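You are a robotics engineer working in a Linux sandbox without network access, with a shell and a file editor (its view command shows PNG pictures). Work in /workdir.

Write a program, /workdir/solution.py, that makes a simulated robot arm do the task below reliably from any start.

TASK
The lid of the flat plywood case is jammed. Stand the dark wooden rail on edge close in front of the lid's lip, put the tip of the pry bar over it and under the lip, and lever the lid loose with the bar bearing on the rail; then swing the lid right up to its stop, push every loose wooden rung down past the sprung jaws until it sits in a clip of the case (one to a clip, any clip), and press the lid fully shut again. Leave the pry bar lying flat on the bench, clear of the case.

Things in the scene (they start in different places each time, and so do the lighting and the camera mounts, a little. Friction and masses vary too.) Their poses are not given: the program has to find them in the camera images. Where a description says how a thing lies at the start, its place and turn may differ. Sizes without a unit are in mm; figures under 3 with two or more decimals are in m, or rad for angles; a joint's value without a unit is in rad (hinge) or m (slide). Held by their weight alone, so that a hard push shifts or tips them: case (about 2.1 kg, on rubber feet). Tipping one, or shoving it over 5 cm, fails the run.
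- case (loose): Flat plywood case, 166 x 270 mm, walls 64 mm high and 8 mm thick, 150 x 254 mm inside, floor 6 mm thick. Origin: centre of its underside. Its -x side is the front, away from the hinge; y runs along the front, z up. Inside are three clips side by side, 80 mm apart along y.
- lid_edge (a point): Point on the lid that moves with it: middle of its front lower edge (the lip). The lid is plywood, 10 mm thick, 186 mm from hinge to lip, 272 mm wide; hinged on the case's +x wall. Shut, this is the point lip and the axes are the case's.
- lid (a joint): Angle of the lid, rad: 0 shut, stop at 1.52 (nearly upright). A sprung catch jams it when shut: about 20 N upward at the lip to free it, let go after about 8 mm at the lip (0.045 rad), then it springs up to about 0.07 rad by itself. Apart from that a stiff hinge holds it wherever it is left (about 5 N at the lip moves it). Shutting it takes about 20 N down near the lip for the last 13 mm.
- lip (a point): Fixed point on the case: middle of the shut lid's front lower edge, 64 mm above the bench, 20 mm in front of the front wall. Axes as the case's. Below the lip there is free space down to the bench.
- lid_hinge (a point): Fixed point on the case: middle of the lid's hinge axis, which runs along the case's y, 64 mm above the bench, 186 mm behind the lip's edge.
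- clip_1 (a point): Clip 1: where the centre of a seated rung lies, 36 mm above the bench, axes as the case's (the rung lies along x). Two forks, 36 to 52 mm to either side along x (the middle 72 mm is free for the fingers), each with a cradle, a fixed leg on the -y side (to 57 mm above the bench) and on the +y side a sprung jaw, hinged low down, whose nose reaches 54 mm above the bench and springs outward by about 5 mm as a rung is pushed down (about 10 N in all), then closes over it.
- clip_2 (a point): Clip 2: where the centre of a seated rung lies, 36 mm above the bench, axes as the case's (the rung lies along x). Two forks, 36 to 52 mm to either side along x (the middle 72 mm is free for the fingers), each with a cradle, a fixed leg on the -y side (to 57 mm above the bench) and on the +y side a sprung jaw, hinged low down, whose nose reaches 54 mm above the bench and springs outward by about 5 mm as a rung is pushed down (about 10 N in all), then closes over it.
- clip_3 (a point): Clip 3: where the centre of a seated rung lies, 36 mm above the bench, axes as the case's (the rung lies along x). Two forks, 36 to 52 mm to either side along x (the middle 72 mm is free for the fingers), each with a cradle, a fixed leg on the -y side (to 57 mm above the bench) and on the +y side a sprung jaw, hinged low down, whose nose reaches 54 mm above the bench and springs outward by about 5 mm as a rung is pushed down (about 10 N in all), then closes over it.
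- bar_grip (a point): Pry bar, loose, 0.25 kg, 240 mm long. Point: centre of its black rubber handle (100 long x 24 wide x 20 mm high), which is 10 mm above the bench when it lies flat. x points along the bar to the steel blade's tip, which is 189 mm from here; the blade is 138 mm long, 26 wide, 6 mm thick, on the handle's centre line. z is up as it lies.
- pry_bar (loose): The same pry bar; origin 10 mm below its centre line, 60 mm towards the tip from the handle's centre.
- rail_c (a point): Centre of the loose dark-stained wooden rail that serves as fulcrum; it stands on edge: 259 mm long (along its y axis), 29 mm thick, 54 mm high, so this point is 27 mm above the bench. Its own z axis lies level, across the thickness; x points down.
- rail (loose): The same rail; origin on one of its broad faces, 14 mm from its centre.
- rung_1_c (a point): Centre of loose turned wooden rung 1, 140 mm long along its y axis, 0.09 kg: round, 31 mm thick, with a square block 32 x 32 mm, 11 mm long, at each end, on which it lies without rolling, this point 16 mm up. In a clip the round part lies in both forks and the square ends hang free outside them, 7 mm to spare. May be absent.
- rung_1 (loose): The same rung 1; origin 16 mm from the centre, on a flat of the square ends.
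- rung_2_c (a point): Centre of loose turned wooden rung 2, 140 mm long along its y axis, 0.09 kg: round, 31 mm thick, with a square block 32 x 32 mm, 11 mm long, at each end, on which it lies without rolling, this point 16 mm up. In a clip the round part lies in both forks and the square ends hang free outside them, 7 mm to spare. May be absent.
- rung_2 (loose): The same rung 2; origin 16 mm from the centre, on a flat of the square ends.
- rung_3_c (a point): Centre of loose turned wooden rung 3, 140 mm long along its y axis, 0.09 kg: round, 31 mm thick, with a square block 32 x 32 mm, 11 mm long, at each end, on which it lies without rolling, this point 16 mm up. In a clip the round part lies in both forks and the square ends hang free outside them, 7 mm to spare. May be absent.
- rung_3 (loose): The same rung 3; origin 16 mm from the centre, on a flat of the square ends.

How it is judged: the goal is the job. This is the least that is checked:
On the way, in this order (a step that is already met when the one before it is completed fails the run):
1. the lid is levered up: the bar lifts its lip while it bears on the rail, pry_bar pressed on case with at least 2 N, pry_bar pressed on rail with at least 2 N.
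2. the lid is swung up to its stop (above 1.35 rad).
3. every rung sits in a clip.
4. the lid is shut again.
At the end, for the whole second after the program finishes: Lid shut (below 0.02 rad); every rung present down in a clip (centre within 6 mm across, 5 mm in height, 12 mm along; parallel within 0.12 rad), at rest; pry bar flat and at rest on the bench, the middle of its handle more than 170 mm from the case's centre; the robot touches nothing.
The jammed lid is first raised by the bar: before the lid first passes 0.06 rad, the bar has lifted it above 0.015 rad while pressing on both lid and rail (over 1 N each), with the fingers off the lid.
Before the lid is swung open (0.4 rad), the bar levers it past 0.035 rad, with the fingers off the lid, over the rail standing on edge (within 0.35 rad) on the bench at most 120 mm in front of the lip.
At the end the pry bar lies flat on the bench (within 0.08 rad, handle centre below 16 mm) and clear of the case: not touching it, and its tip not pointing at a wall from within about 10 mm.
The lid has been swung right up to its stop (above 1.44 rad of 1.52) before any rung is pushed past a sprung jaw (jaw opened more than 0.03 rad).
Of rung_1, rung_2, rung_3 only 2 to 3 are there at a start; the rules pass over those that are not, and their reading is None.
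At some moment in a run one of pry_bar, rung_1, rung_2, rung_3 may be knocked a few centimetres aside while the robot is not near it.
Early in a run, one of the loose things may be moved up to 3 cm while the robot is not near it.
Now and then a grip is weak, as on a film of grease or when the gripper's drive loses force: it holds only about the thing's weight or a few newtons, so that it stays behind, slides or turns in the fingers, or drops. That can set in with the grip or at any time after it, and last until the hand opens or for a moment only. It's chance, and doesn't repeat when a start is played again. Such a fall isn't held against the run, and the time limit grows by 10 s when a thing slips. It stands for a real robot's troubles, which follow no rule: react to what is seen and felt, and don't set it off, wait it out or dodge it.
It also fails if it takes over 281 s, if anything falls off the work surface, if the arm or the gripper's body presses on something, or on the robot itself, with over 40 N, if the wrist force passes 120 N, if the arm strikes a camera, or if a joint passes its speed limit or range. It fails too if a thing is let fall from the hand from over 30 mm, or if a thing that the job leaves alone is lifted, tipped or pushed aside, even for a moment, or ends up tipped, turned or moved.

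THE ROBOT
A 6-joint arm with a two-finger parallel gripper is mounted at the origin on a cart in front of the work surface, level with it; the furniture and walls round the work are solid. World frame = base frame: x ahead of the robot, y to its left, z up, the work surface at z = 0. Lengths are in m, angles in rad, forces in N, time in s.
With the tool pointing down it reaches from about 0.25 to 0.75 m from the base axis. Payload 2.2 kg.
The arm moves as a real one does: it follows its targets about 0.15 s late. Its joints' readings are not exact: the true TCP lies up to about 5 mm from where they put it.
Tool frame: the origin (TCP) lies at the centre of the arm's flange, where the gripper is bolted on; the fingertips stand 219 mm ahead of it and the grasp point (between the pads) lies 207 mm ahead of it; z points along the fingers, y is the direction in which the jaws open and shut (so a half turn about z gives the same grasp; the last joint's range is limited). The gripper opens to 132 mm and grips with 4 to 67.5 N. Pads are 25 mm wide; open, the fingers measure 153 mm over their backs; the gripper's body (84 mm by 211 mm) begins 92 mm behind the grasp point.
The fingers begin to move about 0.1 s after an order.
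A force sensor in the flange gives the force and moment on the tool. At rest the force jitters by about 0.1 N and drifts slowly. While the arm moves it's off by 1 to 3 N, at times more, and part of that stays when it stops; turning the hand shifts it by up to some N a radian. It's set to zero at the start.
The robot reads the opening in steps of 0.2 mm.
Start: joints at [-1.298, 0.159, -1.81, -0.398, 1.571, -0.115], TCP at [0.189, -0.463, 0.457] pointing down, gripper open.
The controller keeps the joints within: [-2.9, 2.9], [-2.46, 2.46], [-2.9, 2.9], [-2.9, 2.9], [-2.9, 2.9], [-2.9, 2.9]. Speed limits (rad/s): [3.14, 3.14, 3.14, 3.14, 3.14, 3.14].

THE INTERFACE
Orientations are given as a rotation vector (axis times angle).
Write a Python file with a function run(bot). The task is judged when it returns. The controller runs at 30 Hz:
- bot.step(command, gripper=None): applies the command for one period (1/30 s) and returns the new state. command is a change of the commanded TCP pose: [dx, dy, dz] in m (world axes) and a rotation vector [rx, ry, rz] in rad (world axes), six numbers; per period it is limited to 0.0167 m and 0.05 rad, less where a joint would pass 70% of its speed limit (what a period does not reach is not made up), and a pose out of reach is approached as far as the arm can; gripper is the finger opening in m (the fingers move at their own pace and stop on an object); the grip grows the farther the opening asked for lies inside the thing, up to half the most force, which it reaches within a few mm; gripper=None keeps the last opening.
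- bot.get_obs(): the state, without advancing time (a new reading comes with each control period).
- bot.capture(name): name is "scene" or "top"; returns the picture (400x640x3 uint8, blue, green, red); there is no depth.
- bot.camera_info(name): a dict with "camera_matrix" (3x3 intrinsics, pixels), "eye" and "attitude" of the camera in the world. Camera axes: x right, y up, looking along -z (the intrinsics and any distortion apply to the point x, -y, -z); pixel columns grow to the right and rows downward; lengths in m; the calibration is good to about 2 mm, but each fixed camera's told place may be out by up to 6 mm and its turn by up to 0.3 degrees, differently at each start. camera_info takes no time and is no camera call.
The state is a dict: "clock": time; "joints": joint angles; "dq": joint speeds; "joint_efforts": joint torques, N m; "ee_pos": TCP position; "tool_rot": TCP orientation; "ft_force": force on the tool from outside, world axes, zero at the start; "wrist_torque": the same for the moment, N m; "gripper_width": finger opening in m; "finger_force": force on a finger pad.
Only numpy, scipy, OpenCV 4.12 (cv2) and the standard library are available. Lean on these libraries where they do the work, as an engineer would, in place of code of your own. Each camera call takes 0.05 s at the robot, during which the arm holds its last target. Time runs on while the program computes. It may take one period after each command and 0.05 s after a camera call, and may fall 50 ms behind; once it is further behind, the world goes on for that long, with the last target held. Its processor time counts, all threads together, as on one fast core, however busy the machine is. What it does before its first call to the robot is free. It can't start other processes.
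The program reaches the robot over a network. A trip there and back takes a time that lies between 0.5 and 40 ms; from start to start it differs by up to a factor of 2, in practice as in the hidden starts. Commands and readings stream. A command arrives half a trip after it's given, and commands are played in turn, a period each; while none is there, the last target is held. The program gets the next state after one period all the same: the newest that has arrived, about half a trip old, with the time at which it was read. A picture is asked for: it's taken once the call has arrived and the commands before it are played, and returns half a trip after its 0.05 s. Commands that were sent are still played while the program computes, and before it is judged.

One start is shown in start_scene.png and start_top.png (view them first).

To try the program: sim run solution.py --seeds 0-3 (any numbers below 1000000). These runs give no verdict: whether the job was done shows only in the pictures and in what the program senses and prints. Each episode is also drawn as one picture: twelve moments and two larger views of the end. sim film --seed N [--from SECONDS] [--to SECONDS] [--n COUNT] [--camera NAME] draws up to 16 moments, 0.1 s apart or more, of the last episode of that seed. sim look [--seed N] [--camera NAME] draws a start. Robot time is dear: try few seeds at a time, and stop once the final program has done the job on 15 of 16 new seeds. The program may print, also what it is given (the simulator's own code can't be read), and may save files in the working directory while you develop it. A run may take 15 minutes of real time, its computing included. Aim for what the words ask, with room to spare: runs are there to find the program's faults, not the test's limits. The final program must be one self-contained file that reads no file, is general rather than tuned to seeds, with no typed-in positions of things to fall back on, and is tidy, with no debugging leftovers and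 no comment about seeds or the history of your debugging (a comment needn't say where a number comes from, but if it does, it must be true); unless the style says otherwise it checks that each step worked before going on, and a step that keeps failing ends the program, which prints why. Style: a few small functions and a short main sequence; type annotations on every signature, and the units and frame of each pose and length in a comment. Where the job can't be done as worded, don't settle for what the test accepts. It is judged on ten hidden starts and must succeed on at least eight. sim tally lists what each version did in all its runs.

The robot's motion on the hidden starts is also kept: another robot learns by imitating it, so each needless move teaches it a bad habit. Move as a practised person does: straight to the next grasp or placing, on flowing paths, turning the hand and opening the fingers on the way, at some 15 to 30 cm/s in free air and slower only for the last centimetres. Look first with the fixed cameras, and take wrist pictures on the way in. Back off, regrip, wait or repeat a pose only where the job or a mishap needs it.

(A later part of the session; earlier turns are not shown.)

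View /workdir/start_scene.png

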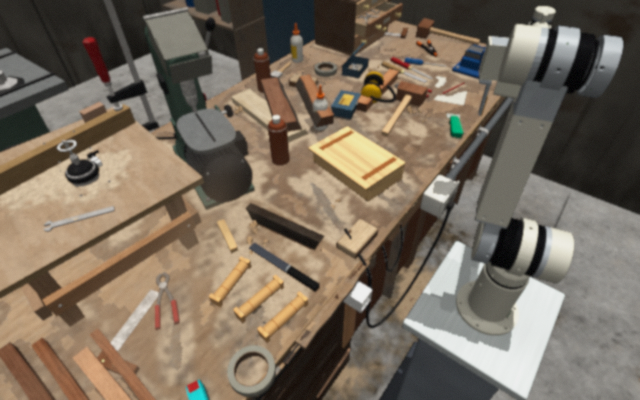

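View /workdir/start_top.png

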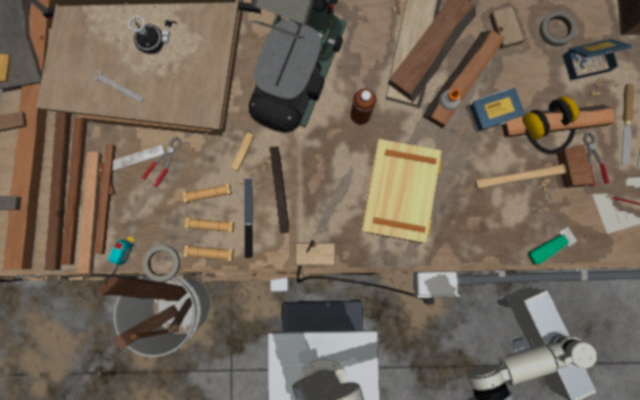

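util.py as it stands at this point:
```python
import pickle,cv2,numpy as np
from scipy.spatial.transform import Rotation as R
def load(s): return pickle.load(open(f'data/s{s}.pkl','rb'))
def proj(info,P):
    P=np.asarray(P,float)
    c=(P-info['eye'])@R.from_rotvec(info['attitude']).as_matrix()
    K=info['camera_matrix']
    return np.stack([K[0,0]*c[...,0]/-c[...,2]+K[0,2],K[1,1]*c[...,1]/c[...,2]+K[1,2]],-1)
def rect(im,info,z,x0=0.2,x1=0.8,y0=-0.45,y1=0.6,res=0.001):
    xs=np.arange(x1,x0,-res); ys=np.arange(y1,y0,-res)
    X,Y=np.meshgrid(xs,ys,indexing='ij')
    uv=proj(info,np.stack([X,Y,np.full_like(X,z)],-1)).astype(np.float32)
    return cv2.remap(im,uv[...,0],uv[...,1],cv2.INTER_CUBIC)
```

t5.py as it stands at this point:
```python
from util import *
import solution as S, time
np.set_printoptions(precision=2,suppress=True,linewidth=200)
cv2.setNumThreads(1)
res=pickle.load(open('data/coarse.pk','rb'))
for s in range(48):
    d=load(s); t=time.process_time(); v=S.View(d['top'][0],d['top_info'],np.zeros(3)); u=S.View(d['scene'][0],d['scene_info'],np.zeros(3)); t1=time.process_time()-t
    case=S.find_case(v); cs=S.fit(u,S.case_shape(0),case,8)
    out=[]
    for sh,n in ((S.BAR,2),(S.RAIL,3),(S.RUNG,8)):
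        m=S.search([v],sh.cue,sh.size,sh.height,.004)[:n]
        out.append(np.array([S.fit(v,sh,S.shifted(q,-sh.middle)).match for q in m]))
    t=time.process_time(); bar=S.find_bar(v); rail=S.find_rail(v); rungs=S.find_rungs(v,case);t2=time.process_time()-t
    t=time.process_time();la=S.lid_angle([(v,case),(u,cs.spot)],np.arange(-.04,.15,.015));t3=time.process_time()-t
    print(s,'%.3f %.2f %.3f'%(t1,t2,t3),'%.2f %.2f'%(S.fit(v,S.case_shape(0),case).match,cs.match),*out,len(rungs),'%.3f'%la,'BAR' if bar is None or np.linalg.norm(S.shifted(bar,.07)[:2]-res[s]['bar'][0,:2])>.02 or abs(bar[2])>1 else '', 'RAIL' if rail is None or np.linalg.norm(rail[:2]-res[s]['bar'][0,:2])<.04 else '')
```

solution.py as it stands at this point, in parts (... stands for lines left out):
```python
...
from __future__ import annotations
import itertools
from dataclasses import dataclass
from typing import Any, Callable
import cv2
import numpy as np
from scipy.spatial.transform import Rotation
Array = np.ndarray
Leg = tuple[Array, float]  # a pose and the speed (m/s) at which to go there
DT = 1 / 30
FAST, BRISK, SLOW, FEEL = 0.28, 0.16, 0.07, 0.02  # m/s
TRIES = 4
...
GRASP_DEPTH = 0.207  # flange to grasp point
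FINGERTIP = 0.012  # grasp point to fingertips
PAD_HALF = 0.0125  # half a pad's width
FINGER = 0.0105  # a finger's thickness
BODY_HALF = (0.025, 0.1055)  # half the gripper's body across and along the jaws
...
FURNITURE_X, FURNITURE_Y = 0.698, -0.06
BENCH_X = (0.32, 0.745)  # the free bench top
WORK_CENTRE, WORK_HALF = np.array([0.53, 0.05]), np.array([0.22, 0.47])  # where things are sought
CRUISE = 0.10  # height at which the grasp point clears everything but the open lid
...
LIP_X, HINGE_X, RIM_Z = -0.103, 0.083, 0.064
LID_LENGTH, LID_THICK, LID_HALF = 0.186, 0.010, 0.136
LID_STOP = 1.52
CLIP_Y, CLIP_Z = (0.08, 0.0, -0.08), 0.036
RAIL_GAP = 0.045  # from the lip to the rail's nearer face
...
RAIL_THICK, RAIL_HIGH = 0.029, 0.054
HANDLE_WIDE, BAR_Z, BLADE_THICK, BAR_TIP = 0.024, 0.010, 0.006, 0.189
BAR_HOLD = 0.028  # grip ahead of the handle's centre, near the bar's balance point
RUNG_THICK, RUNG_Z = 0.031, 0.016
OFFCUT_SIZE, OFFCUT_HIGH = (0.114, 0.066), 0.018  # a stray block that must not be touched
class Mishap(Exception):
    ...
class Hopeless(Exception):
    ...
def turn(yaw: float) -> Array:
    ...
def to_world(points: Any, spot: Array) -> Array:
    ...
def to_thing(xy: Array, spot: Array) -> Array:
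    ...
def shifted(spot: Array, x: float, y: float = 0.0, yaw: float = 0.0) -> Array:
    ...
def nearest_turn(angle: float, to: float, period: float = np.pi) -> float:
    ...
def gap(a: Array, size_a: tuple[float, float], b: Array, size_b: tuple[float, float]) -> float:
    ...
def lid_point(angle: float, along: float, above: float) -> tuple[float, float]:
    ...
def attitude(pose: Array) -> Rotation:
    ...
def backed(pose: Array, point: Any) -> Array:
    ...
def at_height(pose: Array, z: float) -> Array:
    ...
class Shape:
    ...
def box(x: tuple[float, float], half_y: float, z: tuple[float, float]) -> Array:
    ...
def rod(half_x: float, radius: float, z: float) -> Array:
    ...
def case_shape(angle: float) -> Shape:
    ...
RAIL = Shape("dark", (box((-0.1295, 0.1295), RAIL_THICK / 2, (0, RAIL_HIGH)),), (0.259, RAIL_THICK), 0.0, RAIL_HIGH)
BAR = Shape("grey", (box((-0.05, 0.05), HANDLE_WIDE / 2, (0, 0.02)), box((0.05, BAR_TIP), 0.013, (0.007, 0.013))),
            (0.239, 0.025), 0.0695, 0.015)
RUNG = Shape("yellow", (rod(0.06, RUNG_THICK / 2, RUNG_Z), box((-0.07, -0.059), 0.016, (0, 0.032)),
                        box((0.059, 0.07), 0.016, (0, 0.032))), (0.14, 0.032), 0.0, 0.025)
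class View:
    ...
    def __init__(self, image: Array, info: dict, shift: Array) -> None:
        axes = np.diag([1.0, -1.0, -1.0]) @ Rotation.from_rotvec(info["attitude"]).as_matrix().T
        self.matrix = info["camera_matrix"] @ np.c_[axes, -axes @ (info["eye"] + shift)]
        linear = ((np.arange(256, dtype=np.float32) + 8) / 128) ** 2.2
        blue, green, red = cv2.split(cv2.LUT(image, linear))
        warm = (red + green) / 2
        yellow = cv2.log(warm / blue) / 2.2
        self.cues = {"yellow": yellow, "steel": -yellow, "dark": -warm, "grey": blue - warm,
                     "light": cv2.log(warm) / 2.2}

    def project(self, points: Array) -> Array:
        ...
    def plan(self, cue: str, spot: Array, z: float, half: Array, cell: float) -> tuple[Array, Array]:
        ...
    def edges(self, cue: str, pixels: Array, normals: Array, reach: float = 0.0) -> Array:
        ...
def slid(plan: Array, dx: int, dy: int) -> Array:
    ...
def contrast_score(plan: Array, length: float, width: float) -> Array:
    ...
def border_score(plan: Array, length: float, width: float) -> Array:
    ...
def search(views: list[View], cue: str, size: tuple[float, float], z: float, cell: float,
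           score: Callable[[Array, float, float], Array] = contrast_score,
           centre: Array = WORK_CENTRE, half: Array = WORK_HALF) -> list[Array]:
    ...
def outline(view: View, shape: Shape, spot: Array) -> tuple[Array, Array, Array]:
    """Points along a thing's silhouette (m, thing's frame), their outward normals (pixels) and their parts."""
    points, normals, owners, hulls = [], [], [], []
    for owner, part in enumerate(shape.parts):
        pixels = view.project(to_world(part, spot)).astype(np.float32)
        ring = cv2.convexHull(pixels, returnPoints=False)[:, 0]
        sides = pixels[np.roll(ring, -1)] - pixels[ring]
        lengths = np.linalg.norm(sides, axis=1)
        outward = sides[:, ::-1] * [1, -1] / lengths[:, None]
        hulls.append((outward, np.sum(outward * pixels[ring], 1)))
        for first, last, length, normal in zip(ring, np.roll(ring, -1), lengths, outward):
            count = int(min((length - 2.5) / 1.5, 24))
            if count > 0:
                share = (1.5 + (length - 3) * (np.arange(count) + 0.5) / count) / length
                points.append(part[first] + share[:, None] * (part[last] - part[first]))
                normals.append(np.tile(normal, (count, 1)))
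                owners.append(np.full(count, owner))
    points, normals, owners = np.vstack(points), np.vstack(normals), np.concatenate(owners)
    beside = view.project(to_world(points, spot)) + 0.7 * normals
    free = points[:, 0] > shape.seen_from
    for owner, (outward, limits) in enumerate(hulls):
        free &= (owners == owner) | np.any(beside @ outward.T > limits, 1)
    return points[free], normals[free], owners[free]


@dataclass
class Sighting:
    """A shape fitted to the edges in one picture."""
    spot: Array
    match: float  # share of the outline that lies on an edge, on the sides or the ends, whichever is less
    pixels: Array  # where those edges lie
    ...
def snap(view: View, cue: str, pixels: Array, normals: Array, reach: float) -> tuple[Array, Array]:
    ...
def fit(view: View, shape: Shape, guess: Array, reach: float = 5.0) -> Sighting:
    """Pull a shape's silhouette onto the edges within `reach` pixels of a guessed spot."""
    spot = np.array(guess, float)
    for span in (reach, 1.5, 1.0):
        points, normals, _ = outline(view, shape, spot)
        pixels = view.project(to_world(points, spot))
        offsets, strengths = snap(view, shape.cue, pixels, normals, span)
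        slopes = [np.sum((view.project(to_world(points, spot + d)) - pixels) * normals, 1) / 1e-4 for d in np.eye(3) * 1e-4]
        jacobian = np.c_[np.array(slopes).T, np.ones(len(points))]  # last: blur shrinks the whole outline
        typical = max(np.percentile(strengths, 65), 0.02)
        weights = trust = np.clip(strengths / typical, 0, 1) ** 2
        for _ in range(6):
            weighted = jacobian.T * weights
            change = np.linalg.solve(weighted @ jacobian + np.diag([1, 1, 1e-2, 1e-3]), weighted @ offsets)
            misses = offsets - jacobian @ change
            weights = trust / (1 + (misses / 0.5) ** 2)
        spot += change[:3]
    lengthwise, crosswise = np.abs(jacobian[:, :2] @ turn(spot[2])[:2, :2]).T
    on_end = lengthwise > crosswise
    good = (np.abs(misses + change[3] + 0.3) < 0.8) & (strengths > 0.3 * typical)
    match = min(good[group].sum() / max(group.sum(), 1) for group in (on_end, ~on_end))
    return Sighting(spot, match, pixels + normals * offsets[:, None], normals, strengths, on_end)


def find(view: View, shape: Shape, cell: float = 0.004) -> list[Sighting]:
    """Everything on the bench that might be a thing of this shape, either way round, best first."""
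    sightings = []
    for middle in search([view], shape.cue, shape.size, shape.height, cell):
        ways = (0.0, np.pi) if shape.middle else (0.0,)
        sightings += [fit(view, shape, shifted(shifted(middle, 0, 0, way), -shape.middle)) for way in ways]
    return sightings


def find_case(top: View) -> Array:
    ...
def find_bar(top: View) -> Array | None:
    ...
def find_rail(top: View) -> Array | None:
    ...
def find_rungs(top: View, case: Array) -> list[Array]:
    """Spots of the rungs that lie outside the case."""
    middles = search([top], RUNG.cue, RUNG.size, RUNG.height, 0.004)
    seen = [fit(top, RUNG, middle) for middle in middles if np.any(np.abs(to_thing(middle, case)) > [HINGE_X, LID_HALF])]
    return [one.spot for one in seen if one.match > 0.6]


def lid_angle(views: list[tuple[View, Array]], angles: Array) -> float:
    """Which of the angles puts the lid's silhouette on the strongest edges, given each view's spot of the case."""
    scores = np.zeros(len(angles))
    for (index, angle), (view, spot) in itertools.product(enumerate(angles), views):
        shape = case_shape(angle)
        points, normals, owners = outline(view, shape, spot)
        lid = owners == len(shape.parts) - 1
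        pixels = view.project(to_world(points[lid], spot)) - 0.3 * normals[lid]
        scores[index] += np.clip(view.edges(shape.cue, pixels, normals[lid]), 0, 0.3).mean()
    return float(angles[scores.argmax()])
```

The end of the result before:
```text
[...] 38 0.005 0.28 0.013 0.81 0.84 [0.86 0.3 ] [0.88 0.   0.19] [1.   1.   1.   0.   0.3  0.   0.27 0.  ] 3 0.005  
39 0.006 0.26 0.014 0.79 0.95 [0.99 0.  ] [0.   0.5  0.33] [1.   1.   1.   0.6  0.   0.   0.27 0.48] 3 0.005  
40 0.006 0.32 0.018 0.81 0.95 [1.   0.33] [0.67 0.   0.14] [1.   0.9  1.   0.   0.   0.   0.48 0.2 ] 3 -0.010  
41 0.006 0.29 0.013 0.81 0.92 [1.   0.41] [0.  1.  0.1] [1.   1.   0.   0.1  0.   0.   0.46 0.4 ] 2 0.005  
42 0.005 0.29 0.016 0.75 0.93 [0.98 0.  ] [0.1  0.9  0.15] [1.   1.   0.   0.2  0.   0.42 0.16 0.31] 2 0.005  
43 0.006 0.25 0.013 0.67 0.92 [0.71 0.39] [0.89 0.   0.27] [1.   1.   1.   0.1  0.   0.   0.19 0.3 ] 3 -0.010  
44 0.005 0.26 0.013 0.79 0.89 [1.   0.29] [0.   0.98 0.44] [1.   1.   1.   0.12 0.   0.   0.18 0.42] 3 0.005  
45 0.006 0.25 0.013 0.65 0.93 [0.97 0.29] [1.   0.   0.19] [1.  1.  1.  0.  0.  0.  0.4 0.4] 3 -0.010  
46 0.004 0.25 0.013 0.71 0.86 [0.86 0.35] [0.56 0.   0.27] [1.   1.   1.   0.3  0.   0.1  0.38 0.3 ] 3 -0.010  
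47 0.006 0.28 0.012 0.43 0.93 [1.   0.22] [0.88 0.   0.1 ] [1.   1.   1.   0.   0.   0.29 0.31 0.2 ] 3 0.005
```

```bash
cd /workdir; cat > show.py <<'E'
from util import *
import solution as S
def show(v,shape,f,half=70,k=5,im=None):
    c=v.cues[shape.cue]; g=((c-np.percentile(c,10))/(np.percentile(c,99)-np.percentile(c,10))*255).clip(0,255).astype(np.uint8)
    g=cv2.cvtColor(g,cv2.COLOR_GRAY2BGR) if im is None else im
    g=cv2.resize(g,None,fx=k,fy=k,interpolation=cv2.INTER_CUBIC)
    P,N,_=S.outline(v,shape,f.spot)
    for p in v.project(S.to_world(P,f.spot)): cv2.circle(g,((p+.5)*k).astype(int),1,(0,255,0),-1)
    for p in f.pixels: cv2.circle(g,((p+.5)*k).astype(int),1,(0,0,255),-1)
    c=((f.pixels.min(0)+f.pixels.max(0))/2*k).astype(int); g=cv2.copyMakeBorder(g,half*k,half*k,half*k,half*k,0)
    return g[c[1]:c[1]+2*half*k,c[0]:c[0]+2*half*k]
E
python3 - <<'E'
from show import *
o=[]
for s in (34,33):
    d=load(s); v=S.View(d['top'][0],d['top_info'],np.zeros(3)); u=S.View(d['scene'][0],d['scene_info'],np.zeros(3))
    case=S.find_case(v); sh=S.case_shape(0)
    o.append(np.hstack([show(v,sh,S.fit(v,sh,case),62,4),show(u,sh,S.fit(u,sh,case,8),62,4),show(v,sh,S.fit(v,sh,case),62,4,d['top'][0])]))
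d=load(8); v=S.View(d['top'][0],d['top_info'],np.zeros(3))
f=S.fit(v,S.BAR,S.find_bar(v)); 
d2=load(25); v2=S.View(d2['top'][0],d2['top_info'],np.zeros(3)); f2=S.fit(v2,S.RAIL,S.find_rail(v2))
o.append(np.hstack([show(v,S.BAR,f,62,4),show(v2,S.RAIL,f2,62,4),show(v2,S.RAIL,f2,62,4,d2['top'][0])])); print(f.match,f.spot,S.search([v],'grey',S.BAR.size,.015,.004)[:3])
cv2.imwrite('pics/a.png',np.vstack(o))
E
```

View /workdir/pics/a.png

```text
0.5714285714285714 [ 0.4087851   0.17222018 -0.00444887] [array([ 0.36782579,  0.23261305, -1.3962634 ]), array([0.482, 0.17 , 0.   ]), array([0.41435001, 0.23352406, 0.95993109])]
```

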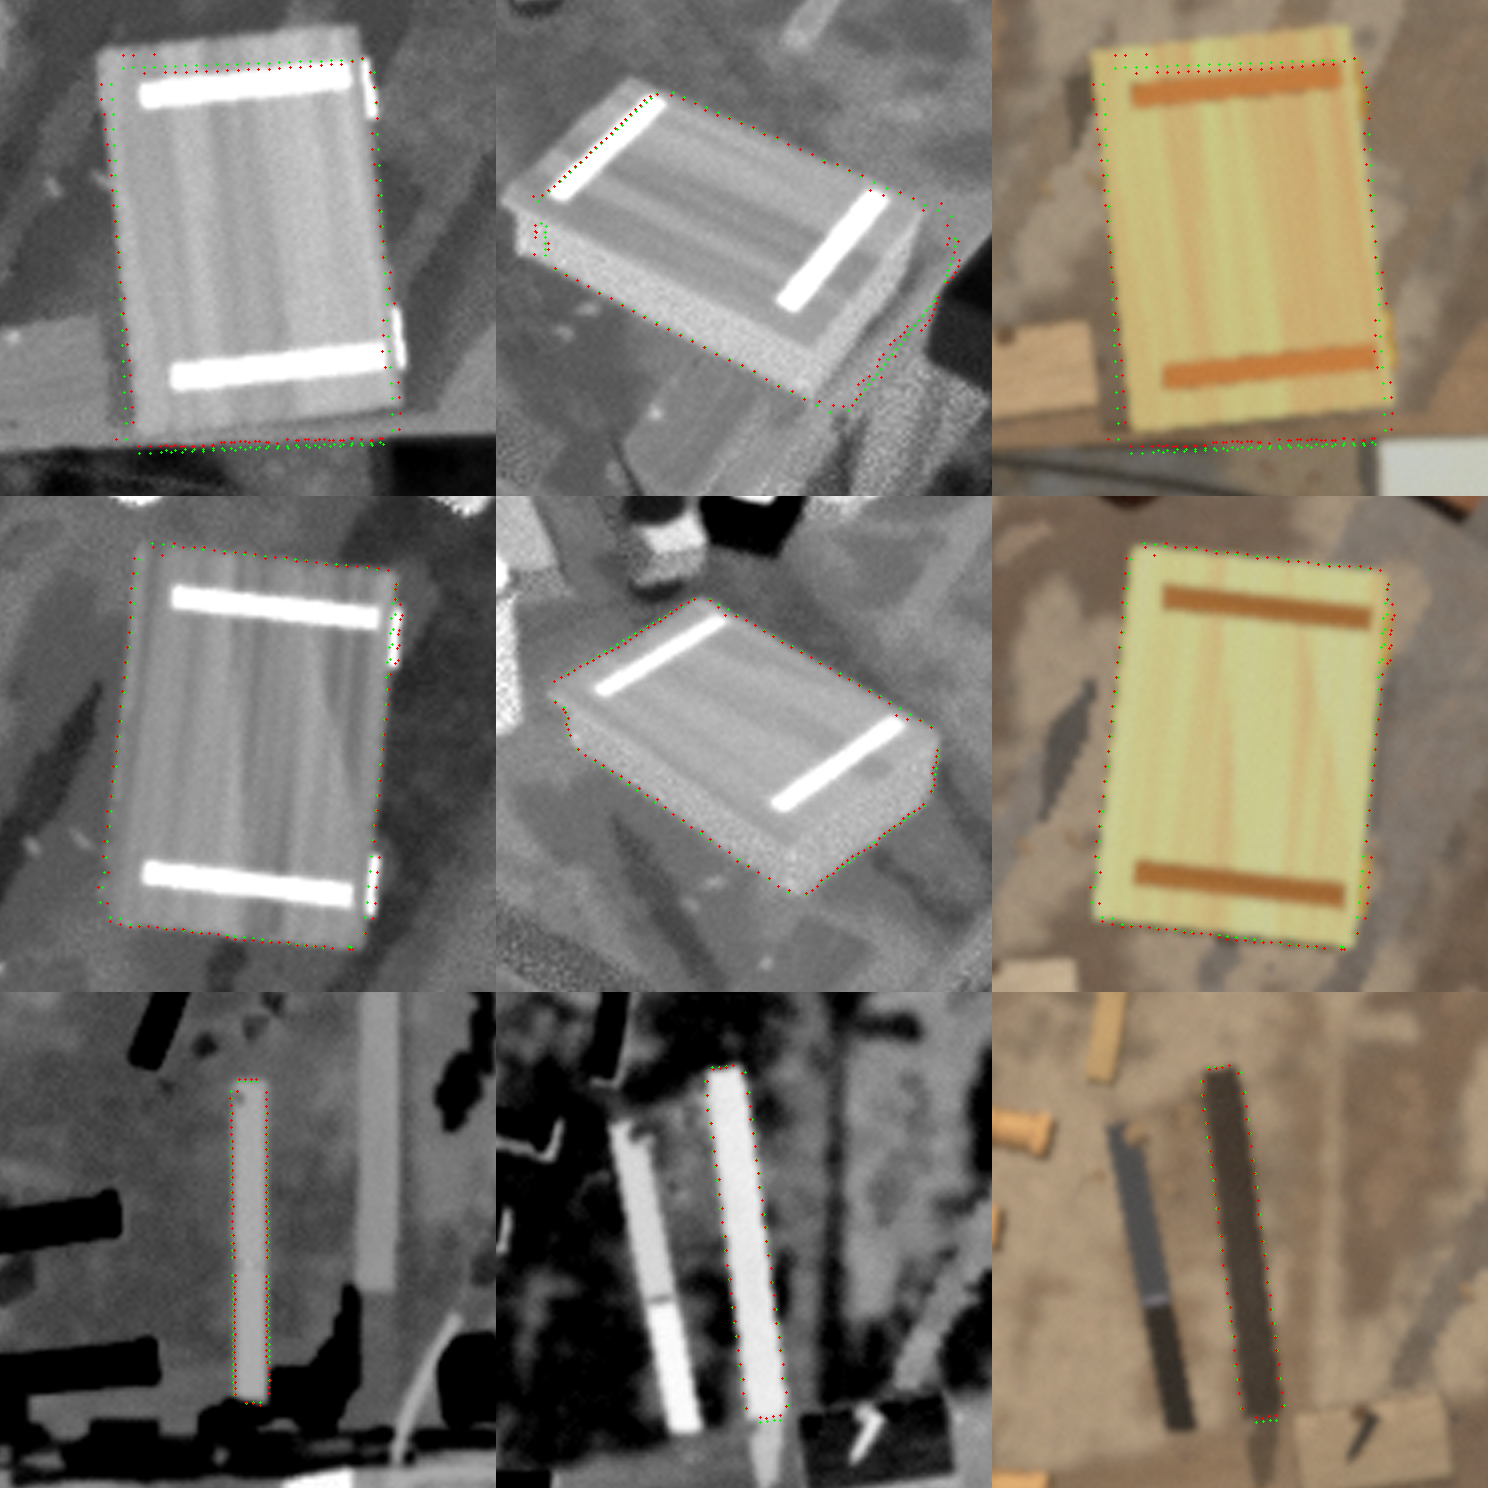

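```bash
cd /workdir; python3 - <<'E'
t=open('solution.py').read()
t=t.replace('''        self.cues = {"yellow": yellow, "steel": -yellow, "dark": -warm, "grey": blue - warm,
                     "light": cv2.log(warm) / 2.2}
''','''        self.cues = {"yellow": yellow, "steel": -yellow, "light": cv2.log(warm) / 2.2, "dark": -warm, "grey": blue - warm}
        for cue in ("dark", "grey"):  # in units of the bench's own level, and blind to what is much brighter
            level = abs(np.median(self.plan(cue, np.r_[WORK_CENTRE, 0], 0.0, WORK_HALF, 0.02)[0]))
            self.cues[cue] = np.maximum(self.cues[cue] / level, -1.4)
''')
t=t.replace('''    match: float  # share of the outline that lies on an edge, on the sides or the ends, whichever is less
''','''    sides: float  # share of its sides that lies on an edge
    ends: float  # the same for its ends
''')
t=t.replace('''    match = min(good[group].sum() / max(group.sum(), 1) for group in (on_end, ~on_end))
    return Sighting(spot, match, pixels''','''    sides, ends = (good[group].sum() / max(group.sum(), 1) for group in (~on_end, on_end))
    return Sighting(spot, sides, ends, pixels''')
i=t.index('def find(view'); j=t.index('def lid_angle')
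t=t[:i]+'''def find_case(top: View, shape: Shape, near: Array) -> Sighting:
    """The best fit of the case within some 4 cm of a spot."""
    guesses = [shifted(near, x, y) for x, y in itertools.product((0.0, -0.025, 0.025), repeat=2)]
    seen = fit(top, shape, guesses[0])
    if seen.sides < 0.75 or seen.ends < 0.35:
        seen = max([seen] + [fit(top, shape, guess) for guess in guesses[1:]], key=lambda one: one.sides + one.ends)
    return seen


def find_bar(top: View) -> Array | None:
    """Spot of the pry bar: a long thing, steel blue at one end and dark at the other."""
    for middle in search([top], BAR.cue, BAR.size, BAR.height, 0.004)[:4]:
        light, steel = (top.plan(cue, middle, BAR.height, np.array([0.1, 0.004]), 0.004)[0] for cue in ("light", "steel"))
        if light[:, :15].mean() > light[:, -15:].mean():
            middle[2] += np.pi
        seen = fit(top, BAR, shifted(middle, -BAR.middle))
        if seen.sides > 0.5 and seen.ends > 0.25 and np.percentile(steel, 70) > -0.08:
            return seen.spot
    return None


def find_rail(top: View) -> Array | None:
    """Spot of the rail, if it stands on edge."""
    for middle in search([top], RAIL.cue, RAIL.size, RAIL.height, 0.004)[:4]:
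        seen = fit(top, RAIL, middle)
        steel, _ = top.plan("steel", seen.spot, RAIL.height, np.array([0.1, 0.004]), 0.004)
        if seen.sides > 0.5 and seen.ends > 0.25 and np.percentile(steel, 70) < -0.08:
            return seen.spot
    return None


def find_rungs(top: View, case: Array) -> list[Array]:
    """Spots of the things outside the case that look like rungs."""
    middles = search([top], RUNG.cue, RUNG.size, RUNG.height, 0.004)
    seen = [fit(top, RUNG, middle) for middle in middles if np.any(np.abs(to_thing(middle, case)) > [HINGE_X, LID_HALF])]
    return [one.spot for one in seen if min(one.sides, one.ends) > 0.55]


'''+t[j:]
open('solution.py','w').write(t)
E
cat > t5.py <<'E'
from util import *
import solution as S, time
np.set_printoptions(precision=2,suppress=True,linewidth=200)
cv2.setNumThreads(1)
res=pickle.load(open('data/coarse.pk','rb'))
for s in range(48):
    d=load(s); t=time.process_time(); v=S.View(d['top'][0],d['top_info'],np.zeros(3)); u=S.View(d['scene'][0],d['scene_info'],np.zeros(3)); t1=time.process_time()-t
    sh=S.case_shape(0); m=S.search([v],'yellow',sh.size,sh.height,.008)[0]; m[2]=S.nearest_turn(m[2],-np.pi/2)
    c=S.find_case(v,sh,S.shifted(m,.01)); case=c.spot; cs=S.fit(u,sh,case,7)
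    bar=S.find_bar(v); rail=S.find_rail(v); rungs=S.find_rungs(v,case)
    st=lambda q:np.percentile(v.plan('steel',q,.03,np.array([.1,.004]),.004)[0],70)
    q=lambda f:np.array([f.sides,f.ends])
    la=S.lid_angle([(v,case),(u,cs.spot)],np.arange(-.045,.15,.015))
    u2=S.View(d['scene'][0],d['scene_info'],np.r_[case[:2]-cs.spot[:2],0])
    print(s,q(c),q(cs),q(S.fit(v,S.BAR,bar)),q(S.fit(v,S.RAIL,rail)),'%.2f %.2f'%(st(S.shifted(bar,.07)),st(rail)),'%.3f'%la,*[q(S.fit(u2,S.RUNG,r)) for r in rungs],'BAR' if np.linalg.norm(S.shifted(bar,.07)[:2]-res[s]['bar'][0,:2])>.02 or abs(bar[2])>1 else '', 'RAIL' if np.linalg.norm(rail[:2]-res[s]['bar'][0,:2])<.04 else '')
E
python3 t5.py
```

```text
0 [0.98 0.77] [1.   0.96] [0.99 0.71] [1. 1.] 0.03 -0.20 -0.015 [1. 1.] [0.98 1.  ]  
1 [0.9  0.75] [0.98 0.9 ] [1. 1.] [0.96 1.  ] 0.02 -0.26 -0.015 [0.98 0.9 ] [1.   0.89]  
2 [0.96 0.69] [1.   0.89] [1. 1.] [0.94 0.88] 0.08 -0.22 0.000 [0.98 0.9 ] [1. 1.]  
3 [0.95 0.81] [1.   0.94] [1. 1.] [1. 1.] 0.07 -0.18 0.000 [0.96 0.94] [1. 1.]  
4 [0.96 0.81] [1.   0.96] [0.99 0.86] [1. 1.] 0.04 -0.21 0.000 [1.   0.95] [1.   0.94] [0.96 0.94]  
5 [0.96 0.54] [0.98 0.82] [1. 1.] [1. 1.] 0.02 -0.26 0.000 [0.98 0.8 ] [0.98 0.9 ]  
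6 [0.94 0.62] [0.97 0.82] [1. 1.] [1. 1.] 0.06 -0.20 0.000 [0.96 1.  ] [1. 1.]  
7 [0.92 0.81] [1.   0.93] [1. 1.] [1. 1.] 0.08 -0.20 -0.015 [0.96 0.68] [0.96 0.84]  
8 [0.86 0.83] [0.98 0.94] [0.99 1.  ] [1. 1.] -0.02 -0.29 0.000 [1. 1.] [1. 1.]  
9 [0.8  0.75] [0.88 0.86] [1. 1.] [1. 1.] 0.08 -0.22 0.000 [1.  0.9] [0.98 0.86] [1.  0.7]  
10 [0.98 0.77] [1.   0.93] [1. 1.] [0.96 1.  ] -0.02 -0.24 0.000 [0.98 1.  ] [1. 1.] [1.   0.95]  
11 [0.94 0.79] [0.93 0.87] [1. 1.] [1. 1.] 0.08 -0.20 0.000 [1.   0.95] [1. 1.]  
12 [0.96 0.61] [0.96 0.98] [1. 1.] [0.96 1.  ] 0.08 -0.19 0.000 [1.   0.63] [0.96 0.8 ] [0.96 0.92]  
13 [0.88 0.79] [0.96 0.91] [0.95 1.  ] [1. 1.] 0.03 -0.21 0.000 [0.96 1.  ] [1.  0.9] [1.   0.95]  
14 [0.99 0.79] [0.97 0.92] [1. 1.] [1. 1.] 0.03 -0.21 0.000 [0.98 0.9 ] [1.   0.81]  
15 [1.   0.81] [0.98 0.87] [0.99 1.  ] [1.   0.78] -0.01 -0.23 -0.015 [0.96 1.  ] [0.97 1.  ]  
16 [0.96 0.56] [0.93 0.76] [1. 1.] [1. 1.] 0.06 -0.21 -0.015 [0.96 0.63] [0.98 0.8 ]  
17 [0.95 0.73] [0.89 0.84] [1. 1.] [1. 1.] -0.06 -0.29 0.000 [0.98 1.  ] [0.98 1.  ]  
18 [1.   0.81] [1.   0.89] [0.98 1.  ] [0.92 0.75] 0.04 -0.22 0.000 [0.98 0.89] [0.98 1.  ]  
19 [0.94 0.6 ] [1.   0.96] [0.95 1.  ] [1.   0.62] -0.02 -0.22 -0.015 [0.98 1.  ] [1.  0.9]  
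20 [0.74 0.79] [0.92 0.9 ] [0.99 1.  ] [0.96 0.88] 0.02 -0.19 0.015 [0.98 1.  ] [0.98 1.  ] [0.02 0.2 ]  
21 [0.64 0.75] [0.89 0.89] [0.97 0.71] [0.98 1.  ] 0.03 -0.20 0.015 [0.96 0.89] [1.   0.68] [1.   0.79]  
22 [0.54 0.44] [0.97 0.92] [1.   0.71] [1. 1.] 0.05 -0.23 0.000 [0.96 0.94] [1.   0.89] [0.98 1.  ]  
23 [0.86 0.67] [0.95 0.91] [1. 1.] [0.98 1.  ] 0.04 -0.25 0.000 [1. 1.] [1.   0.95] [0.98 0.95]  
24 [0.84 0.67] [0.92 0.9 ] [0.92 1.  ] [0.96 0.89] 0.07 -0.21 0.000 [1.   0.95] [1.   0.83] [1.  0.9]  
25 [0.95 0.83] [0.89 0.93] [0.97 0.86] [1.  0.5] -0.02 -0.23 -0.015 [1. 1.] [1. 1.] [0.98 0.95]  
26 [0.95 0.83] [0.88 0.9 ] [0.99 1.  ] [1.  0.5] 0.08 -0.19 -0.015 [0.96 1.  ] [0.98 0.89] [0.98 0.58]  
27 [0.91 0.6 ] [0.87 0.76] [0.98 1.  ] [0.98 1.  ] 0.05 -0.21 0.000 [0.96 0.69] [0.96 0.85]  
28 [0.96 0.69] [0.98 0.89] [1.   0.71] [1.   0.67] 0.09 -0.16 -0.015 [1.   0.94] [0.96 1.  ]  
29 [0.94 0.81] [0.91 0.91] [1. 1.] [1. 1.] 0.02 -0.23 0.015 [0.96 0.89] [1.   0.84]  
30 [0.95 0.81] [1.   0.86] [1. 1.] [1.   0.88] 0.01 -0.19 -0.015 [1.   0.92] [0.98 0.79]  
31 [0.84 0.83] [0.9  0.92] [0.98 1.  ] [1. 1.] 0.07 -0.22 0.000 [0.96 0.89] [1.   0.65]  
32 [0.74 0.65] [0.98 0.88] [0.97 1.  ] [0.92 1.  ] 0.12 -0.16 0.000 [0.96 0.85] [0.98 0.89]  
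33 [0.79 0.4 ] [0.98 0.91] [1.   0.71] [1. 1.] 0.11 -0.16 0.000 [1.   0.94] [0.98 1.  ]  
34 [0.24 0.4 ] [0.37 0.82] [0.96 1.  ] [0.98 1.  ] -0.05 -0.25 0.030 [0.96 1.  ] [1.  0.9]  
35 [0.75 0.79] [0.96 0.8 ] [0.98 1.  ] [0.88 1.  ] -0.01 -0.23 0.000 [0.98 1.  ] [1. 1.] [1.  0.9]  
36 [0.89 0.81] [0.98 0.92] [1. 1.] [1. 1.] -0.00 -0.25 -0.015 [0.98 0.86] [1.   0.79]  
37 [0.85 0.83] [1.   0.92] [0.99 0.86] [0.83 1.  ] 0.08 -0.22 0.000 [0.98 0.89] [0.98 0.95] [1. 1.]  
38 [0.82 0.81] [0.89 0.84] [1.   0.86] [0.86 0.88] 0.05 -0.21 0.000 [0.98 0.89] [0.98 0.89] [0.98 1.  ]  
39 [0.98 0.79] [1.   0.95] [0.99 1.  ] [1.  0.5] 0.04 -0.21 0.000 [1. 1.] [1.  0.9] [1. 1.] [0.52 0.4 ]  
40 [0.96 0.81] [1.   0.95] [1. 1.] [0.9  0.67] 0.03 -0.20 -0.015 [0.98 0.95] [0.94 0.84] [0.98 0.95]  
41 [0.89 0.81] [0.92 0.92] [1. 1.] [1. 1.] 0.01 -0.24 0.015 [0.98 0.95] [0.98 0.89]  
42 [0.9  0.75] [0.93 0.96] [0.98 1.  ] [0.9 1. ] 0.04 -0.19 0.000 [0.96 1.  ] [0.98 0.9 ]  
43 [0.75 0.67] [0.98 0.92] [1.   0.71] [1. 1.] 0.01 -0.29 0.000 [1. 1.] [0.98 1.  ] [1. 1.]  
44 [0.79 0.83] [0.89 0.92] [1. 1.] [0.98 1.  ] 0.02 -0.23 0.015 [0.98 1.  ] [0.98 0.95] [0.98 0.89]  
45 [0.84 0.65] [0.93 0.98] [0.97 1.  ] [1. 1.] 0.05 -0.22 0.000 [1. 1.] [1. 1.] [1. 1.]  
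46 [0.91 0.71] [0.95 0.86] [0.96 0.86] [0.85 0.56] 0.01 -0.24 -0.015 [1.   0.65] [1.   0.89] [0.98 0.8 ]  
47 [0.96 0.43] [0.98 0.93] [1. 1.] [0.92 0.88] 0.10 -0.18 0.000 [0.98 1.  ] [1. 1.] [1. 1.]
```

```bash
cd /workdir; python3 - <<'E'
t=open('solution.py').read()
t=t.replace('''            self.cues[cue] = np.maximum(self.cues[cue] / level, -1.4)
''','''            self.cues[cue] = np.maximum(self.cues[cue] / level, -1.4)
        self.cues["wood"] = cv2.sqrt(np.maximum(green - blue, 0))
''')
open('solution.py','w').write(t)
E
cat > t7.py <<'E'
from show import *
np.set_printoptions(precision=2,suppress=True,linewidth=200)
top=S.Shape('wood',(S.box((-.103,.083),.136,(.074,.074))[::2],),(.186,.272),-.01,.074); o=[];E=[]
for s in range(48):
    d=load(s); v=S.View(d['top'][0],d['top_info'],np.zeros(3)); u=S.View(d['scene'][0],d['scene_info'],np.zeros(3))
    ms=S.search([v],'wood',top.size,.074,.008); m=ms[0]; m[2]=S.nearest_turn(m[2],-np.pi/2)
    c=S.fit(v,top,S.shifted(m,.01)); cs=S.fit(u,top,c.spot,7); y=S.fit(v,S.case_shape(0),c.spot,2)
    q=lambda f:np.array([f.sides,f.ends])
    print(s,q(c),q(cs),S.to_thing(S.shifted(m,.01),c.spot)*1e3,S.to_thing(y.spot,c.spot)*1e3,(y.spot-c.spot)[2:]*1e3,(cs.spot-c.spot)*1e3)
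    if s in(34,22,20): o.append(np.vstack([show(v,top,c,62,4),show(u,top,cs,62,4)]))
cv2.imwrite('pics/a.png',np.hstack(o))
E
python3 t7.py
```

View /workdir/pics/a.png

```text
0 [1.   0.83] [1. 1.] [-0.03 -4.02] [0.62 0.96] [-2.61] [-12.26   2.48   2.09]
1 [1.   0.81] [1. 1.] [ 1.68 -2.15] [ 0.28 -0.23] [-1.37] [ 4.32 -0.6  -0.81]
2 [1.   0.83] [1. 1.] [-4.56 -0.95] [0.68 1.29] [0.36] [-11.38  15.56  -2.8 ]
3 [1.   0.83] [0.96 0.94] [-3.22  0.27] [ 0.44 -0.13] [-1.07] [ 3.04  5.04 -2.84]
4 [1.   0.83] [1. 1.] [-2.94 -1.68] [-0.17  1.  ] [-0.37] [ 7.11 -2.34  9.37]
5 [1.   0.83] [0.98 0.92] [4.11 0.49] [0.9 1.5] [1.83] [ 7.47 -0.35  8.15]
6 [1.   0.81] [0.96 1.  ] [ 1.04 -1.45] [0.49 0.65] [0.42] [5.65 2.31 1.7 ]
7 [1.   0.83] [1. 1.] [ 2.33 -2.35] [ 0.77 -0.14] [0.08] [-10.3    6.32  -4.35]
8 [1.   0.81] [0.9 0.9] [ 0.53 -0.13] [ 0.91 -0.47] [1.13] [ 8.4  -1.59  1.53]
9 [1.   0.83] [1. 1.] [-3.6   1.76] [ 0.77 -0.09] [-1.41] [-11.15   4.71   3.97]
10 [1.   0.83] [0.96 1.  ] [ 2.9  -0.75] [0.54 0.89] [-2.63] [-1.    0.68 -3.96]
11 [1.   0.77] [1.   0.77] [0.89 4.27] [0.9  0.97] [-0.33] [3.98 1.79 5.87]
12 [1.   0.83] [0.98 0.96] [1.07 1.27] [0.8  1.36] [2.25] [ 0.65 -6.59 -0.09]
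13 [0.98 0.83] [0.98 0.96] [ 0.67 -2.37] [ 0.13 -0.15] [-1.13] [-6.61 -2.79  2.7 ]
14 [0.98 0.73] [1. 1.] [-1.73 -2.73] [-0.09  0.1 ] [-0.13] [ 1.09  1.95 -2.1 ]
15 [1.   0.83] [1. 1.] [-1.63  2.12] [0.31 0.64] [0.62] [-8.27  1.51 -6.06]
16 [1.   0.77] [1. 1.] [-2.48  3.14] [0.68 0.46] [-0.03] [-0.95 16.84 -2.15]
17 [1.   0.79] [0.94 0.85] [-2.49 -0.55] [ 0.43 -0.36] [1.16] [11.75  2.14  2.84]
18 [1.   0.83] [0.98 1.  ] [-2.42  3.44] [0.21 0.6 ] [0.19] [-5.78 -1.73 -5.36]
19 [1.   0.83] [1. 1.] [-2.1  -2.02] [1.09 2.15] [0.6] [-7.31 -3.4   1.12]
20 [0.79 0.79] [0.67 0.92] [0.2  4.17] [ 0.45 -0.4 ] [-1.37] [ 0.4  -0.5  -7.56]
21 [1.   0.83] [0.38 1.  ] [ 2.15 -1.48] [ 0.49 -0.2 ] [2.98] [-1.09 -6.32  0.92]
22 [1.   0.83] [1.   0.98] [ 4.13 -0.16] [ 1.25 -0.53] [-2.25] [-9.04  9.91  2.86]
23 [0.98 0.92] [0.96 0.5 ] [-5.08 -4.98] [1.56 2.1 ] [-0.] [-4.2   6.22  1.03]
24 [1.   0.81] [1.   0.88] [ 3.05 -2.35] [ 0.6 -0.2] [9.45] [ 3.72 -3.5   4.2 ]
25 [0.9  0.77] [0.94 0.98] [-4.85 -3.79] [ 0.53 -0.34] [2.45] [-7.11  1.54 -5.6 ]
26 [1.   0.83] [1. 1.] [0.59 2.61] [ 0.31 -0.41] [-1.16] [ 2.88 12.88 11.01]
27 [1.   0.83] [1.   0.98] [ 1.28 -1.94] [0.86 0.55] [1.8] [-6.38 13.04  1.  ]
28 [1.   0.83] [1. 1.] [-5.61  1.37] [0.26 1.23] [-5.53] [-8.99  5.61  0.07]
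29 [1.   0.83] [0.98 0.98] [0.81 0.07] [0.29 0.43] [-0.56] [ 7.18 -9.58 -8.32]
30 [1.   0.83] [1.   0.96] [ 4.8  -2.29] [ 0.73 -0.22] [-2.2] [ 6.04  2.28 -4.95]
31 [0.96 0.83] [1.   0.96] [-0.45 -1.93] [ 0.44 -0.15] [-1.37] [-4.16 -4.03 10.47]
32 [1.   0.81] [1.   0.75] [-2.99  0.22] [ 0.23 -0.49] [1.17] [ -3.09 -11.05   3.8 ]
33 [1.   0.81] [1.   0.98] [ 1.51 -1.76] [0.43 1.03] [-6.12] [-6.8  -4.4  -4.11]
34 [1.   0.83] [1.   0.94] [ 1.67 -0.28] [ 0.06 -0.65] [-0.69] [8.27 5.7  5.15]
35 [1.   0.83] [1.   0.77] [-4.53 -1.42] [ 1.19 -0.33] [-0.57] [  0.5  -10.01   2.43]
36 [1.   0.79] [1.   0.98] [1.86 0.72] [ 0.34 -0.38] [0.21] [-0.21  8.2  -4.53]
37 [1.   0.83] [1.   0.83] [-3.64  1.  ] [ 0.34 -0.84] [-2.73] [-3.84 -1.35 -1.06]
38 [1.   0.83] [1.   0.85] [ 1.52 -0.3 ] [ 0.83 -0.16] [-0.12] [ -5.8  -10.41   1.68]
39 [1.   0.83] [1.   0.96] [8.65 2.42] [0.25 1.04] [0.95] [ 3.41 -3.57 -3.52]
40 [1.   0.83] [1.   0.98] [-3.55  0.3 ] [0.48 1.55] [-1.54] [10.66 13.55 -1.29]
41 [1.   0.83] [1.   0.94] [-2.02 -1.27] [ 0.85 -0.28] [-2.4] [ 3.22 -6.84 -0.14]
42 [0.98 0.83] [1.  0.9] [1.44 2.39] [0.38 0.64] [-1.82] [2.39 0.09 5.86]
43 [1.   0.83] [1. 1.] [-0.42 -0.77] [ 1.07 -0.67] [-5.8] [-1.03  5.82 -3.86]
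44 [1.   0.88] [1.   0.92] [-2.97  2.37] [ 0.71 -0.92] [0.89] [ 0.58 -2.08 -6.  ]
45 [0.94 0.79] [0.9  0.62] [-0.34 -5.97] [0.99 0.25] [2.99] [-6.48 12.77 10.12]
46 [1.   0.83] [1.   0.98] [ 1.15 -0.96] [0.67 0.02] [0.41] [-10.03   9.45  -0.96]
47 [1.   0.81] [0.94 0.96] [ 0.78 -0.56] [1.03 1.44] [3.11] [-0.08 -6.24  2.25]
```

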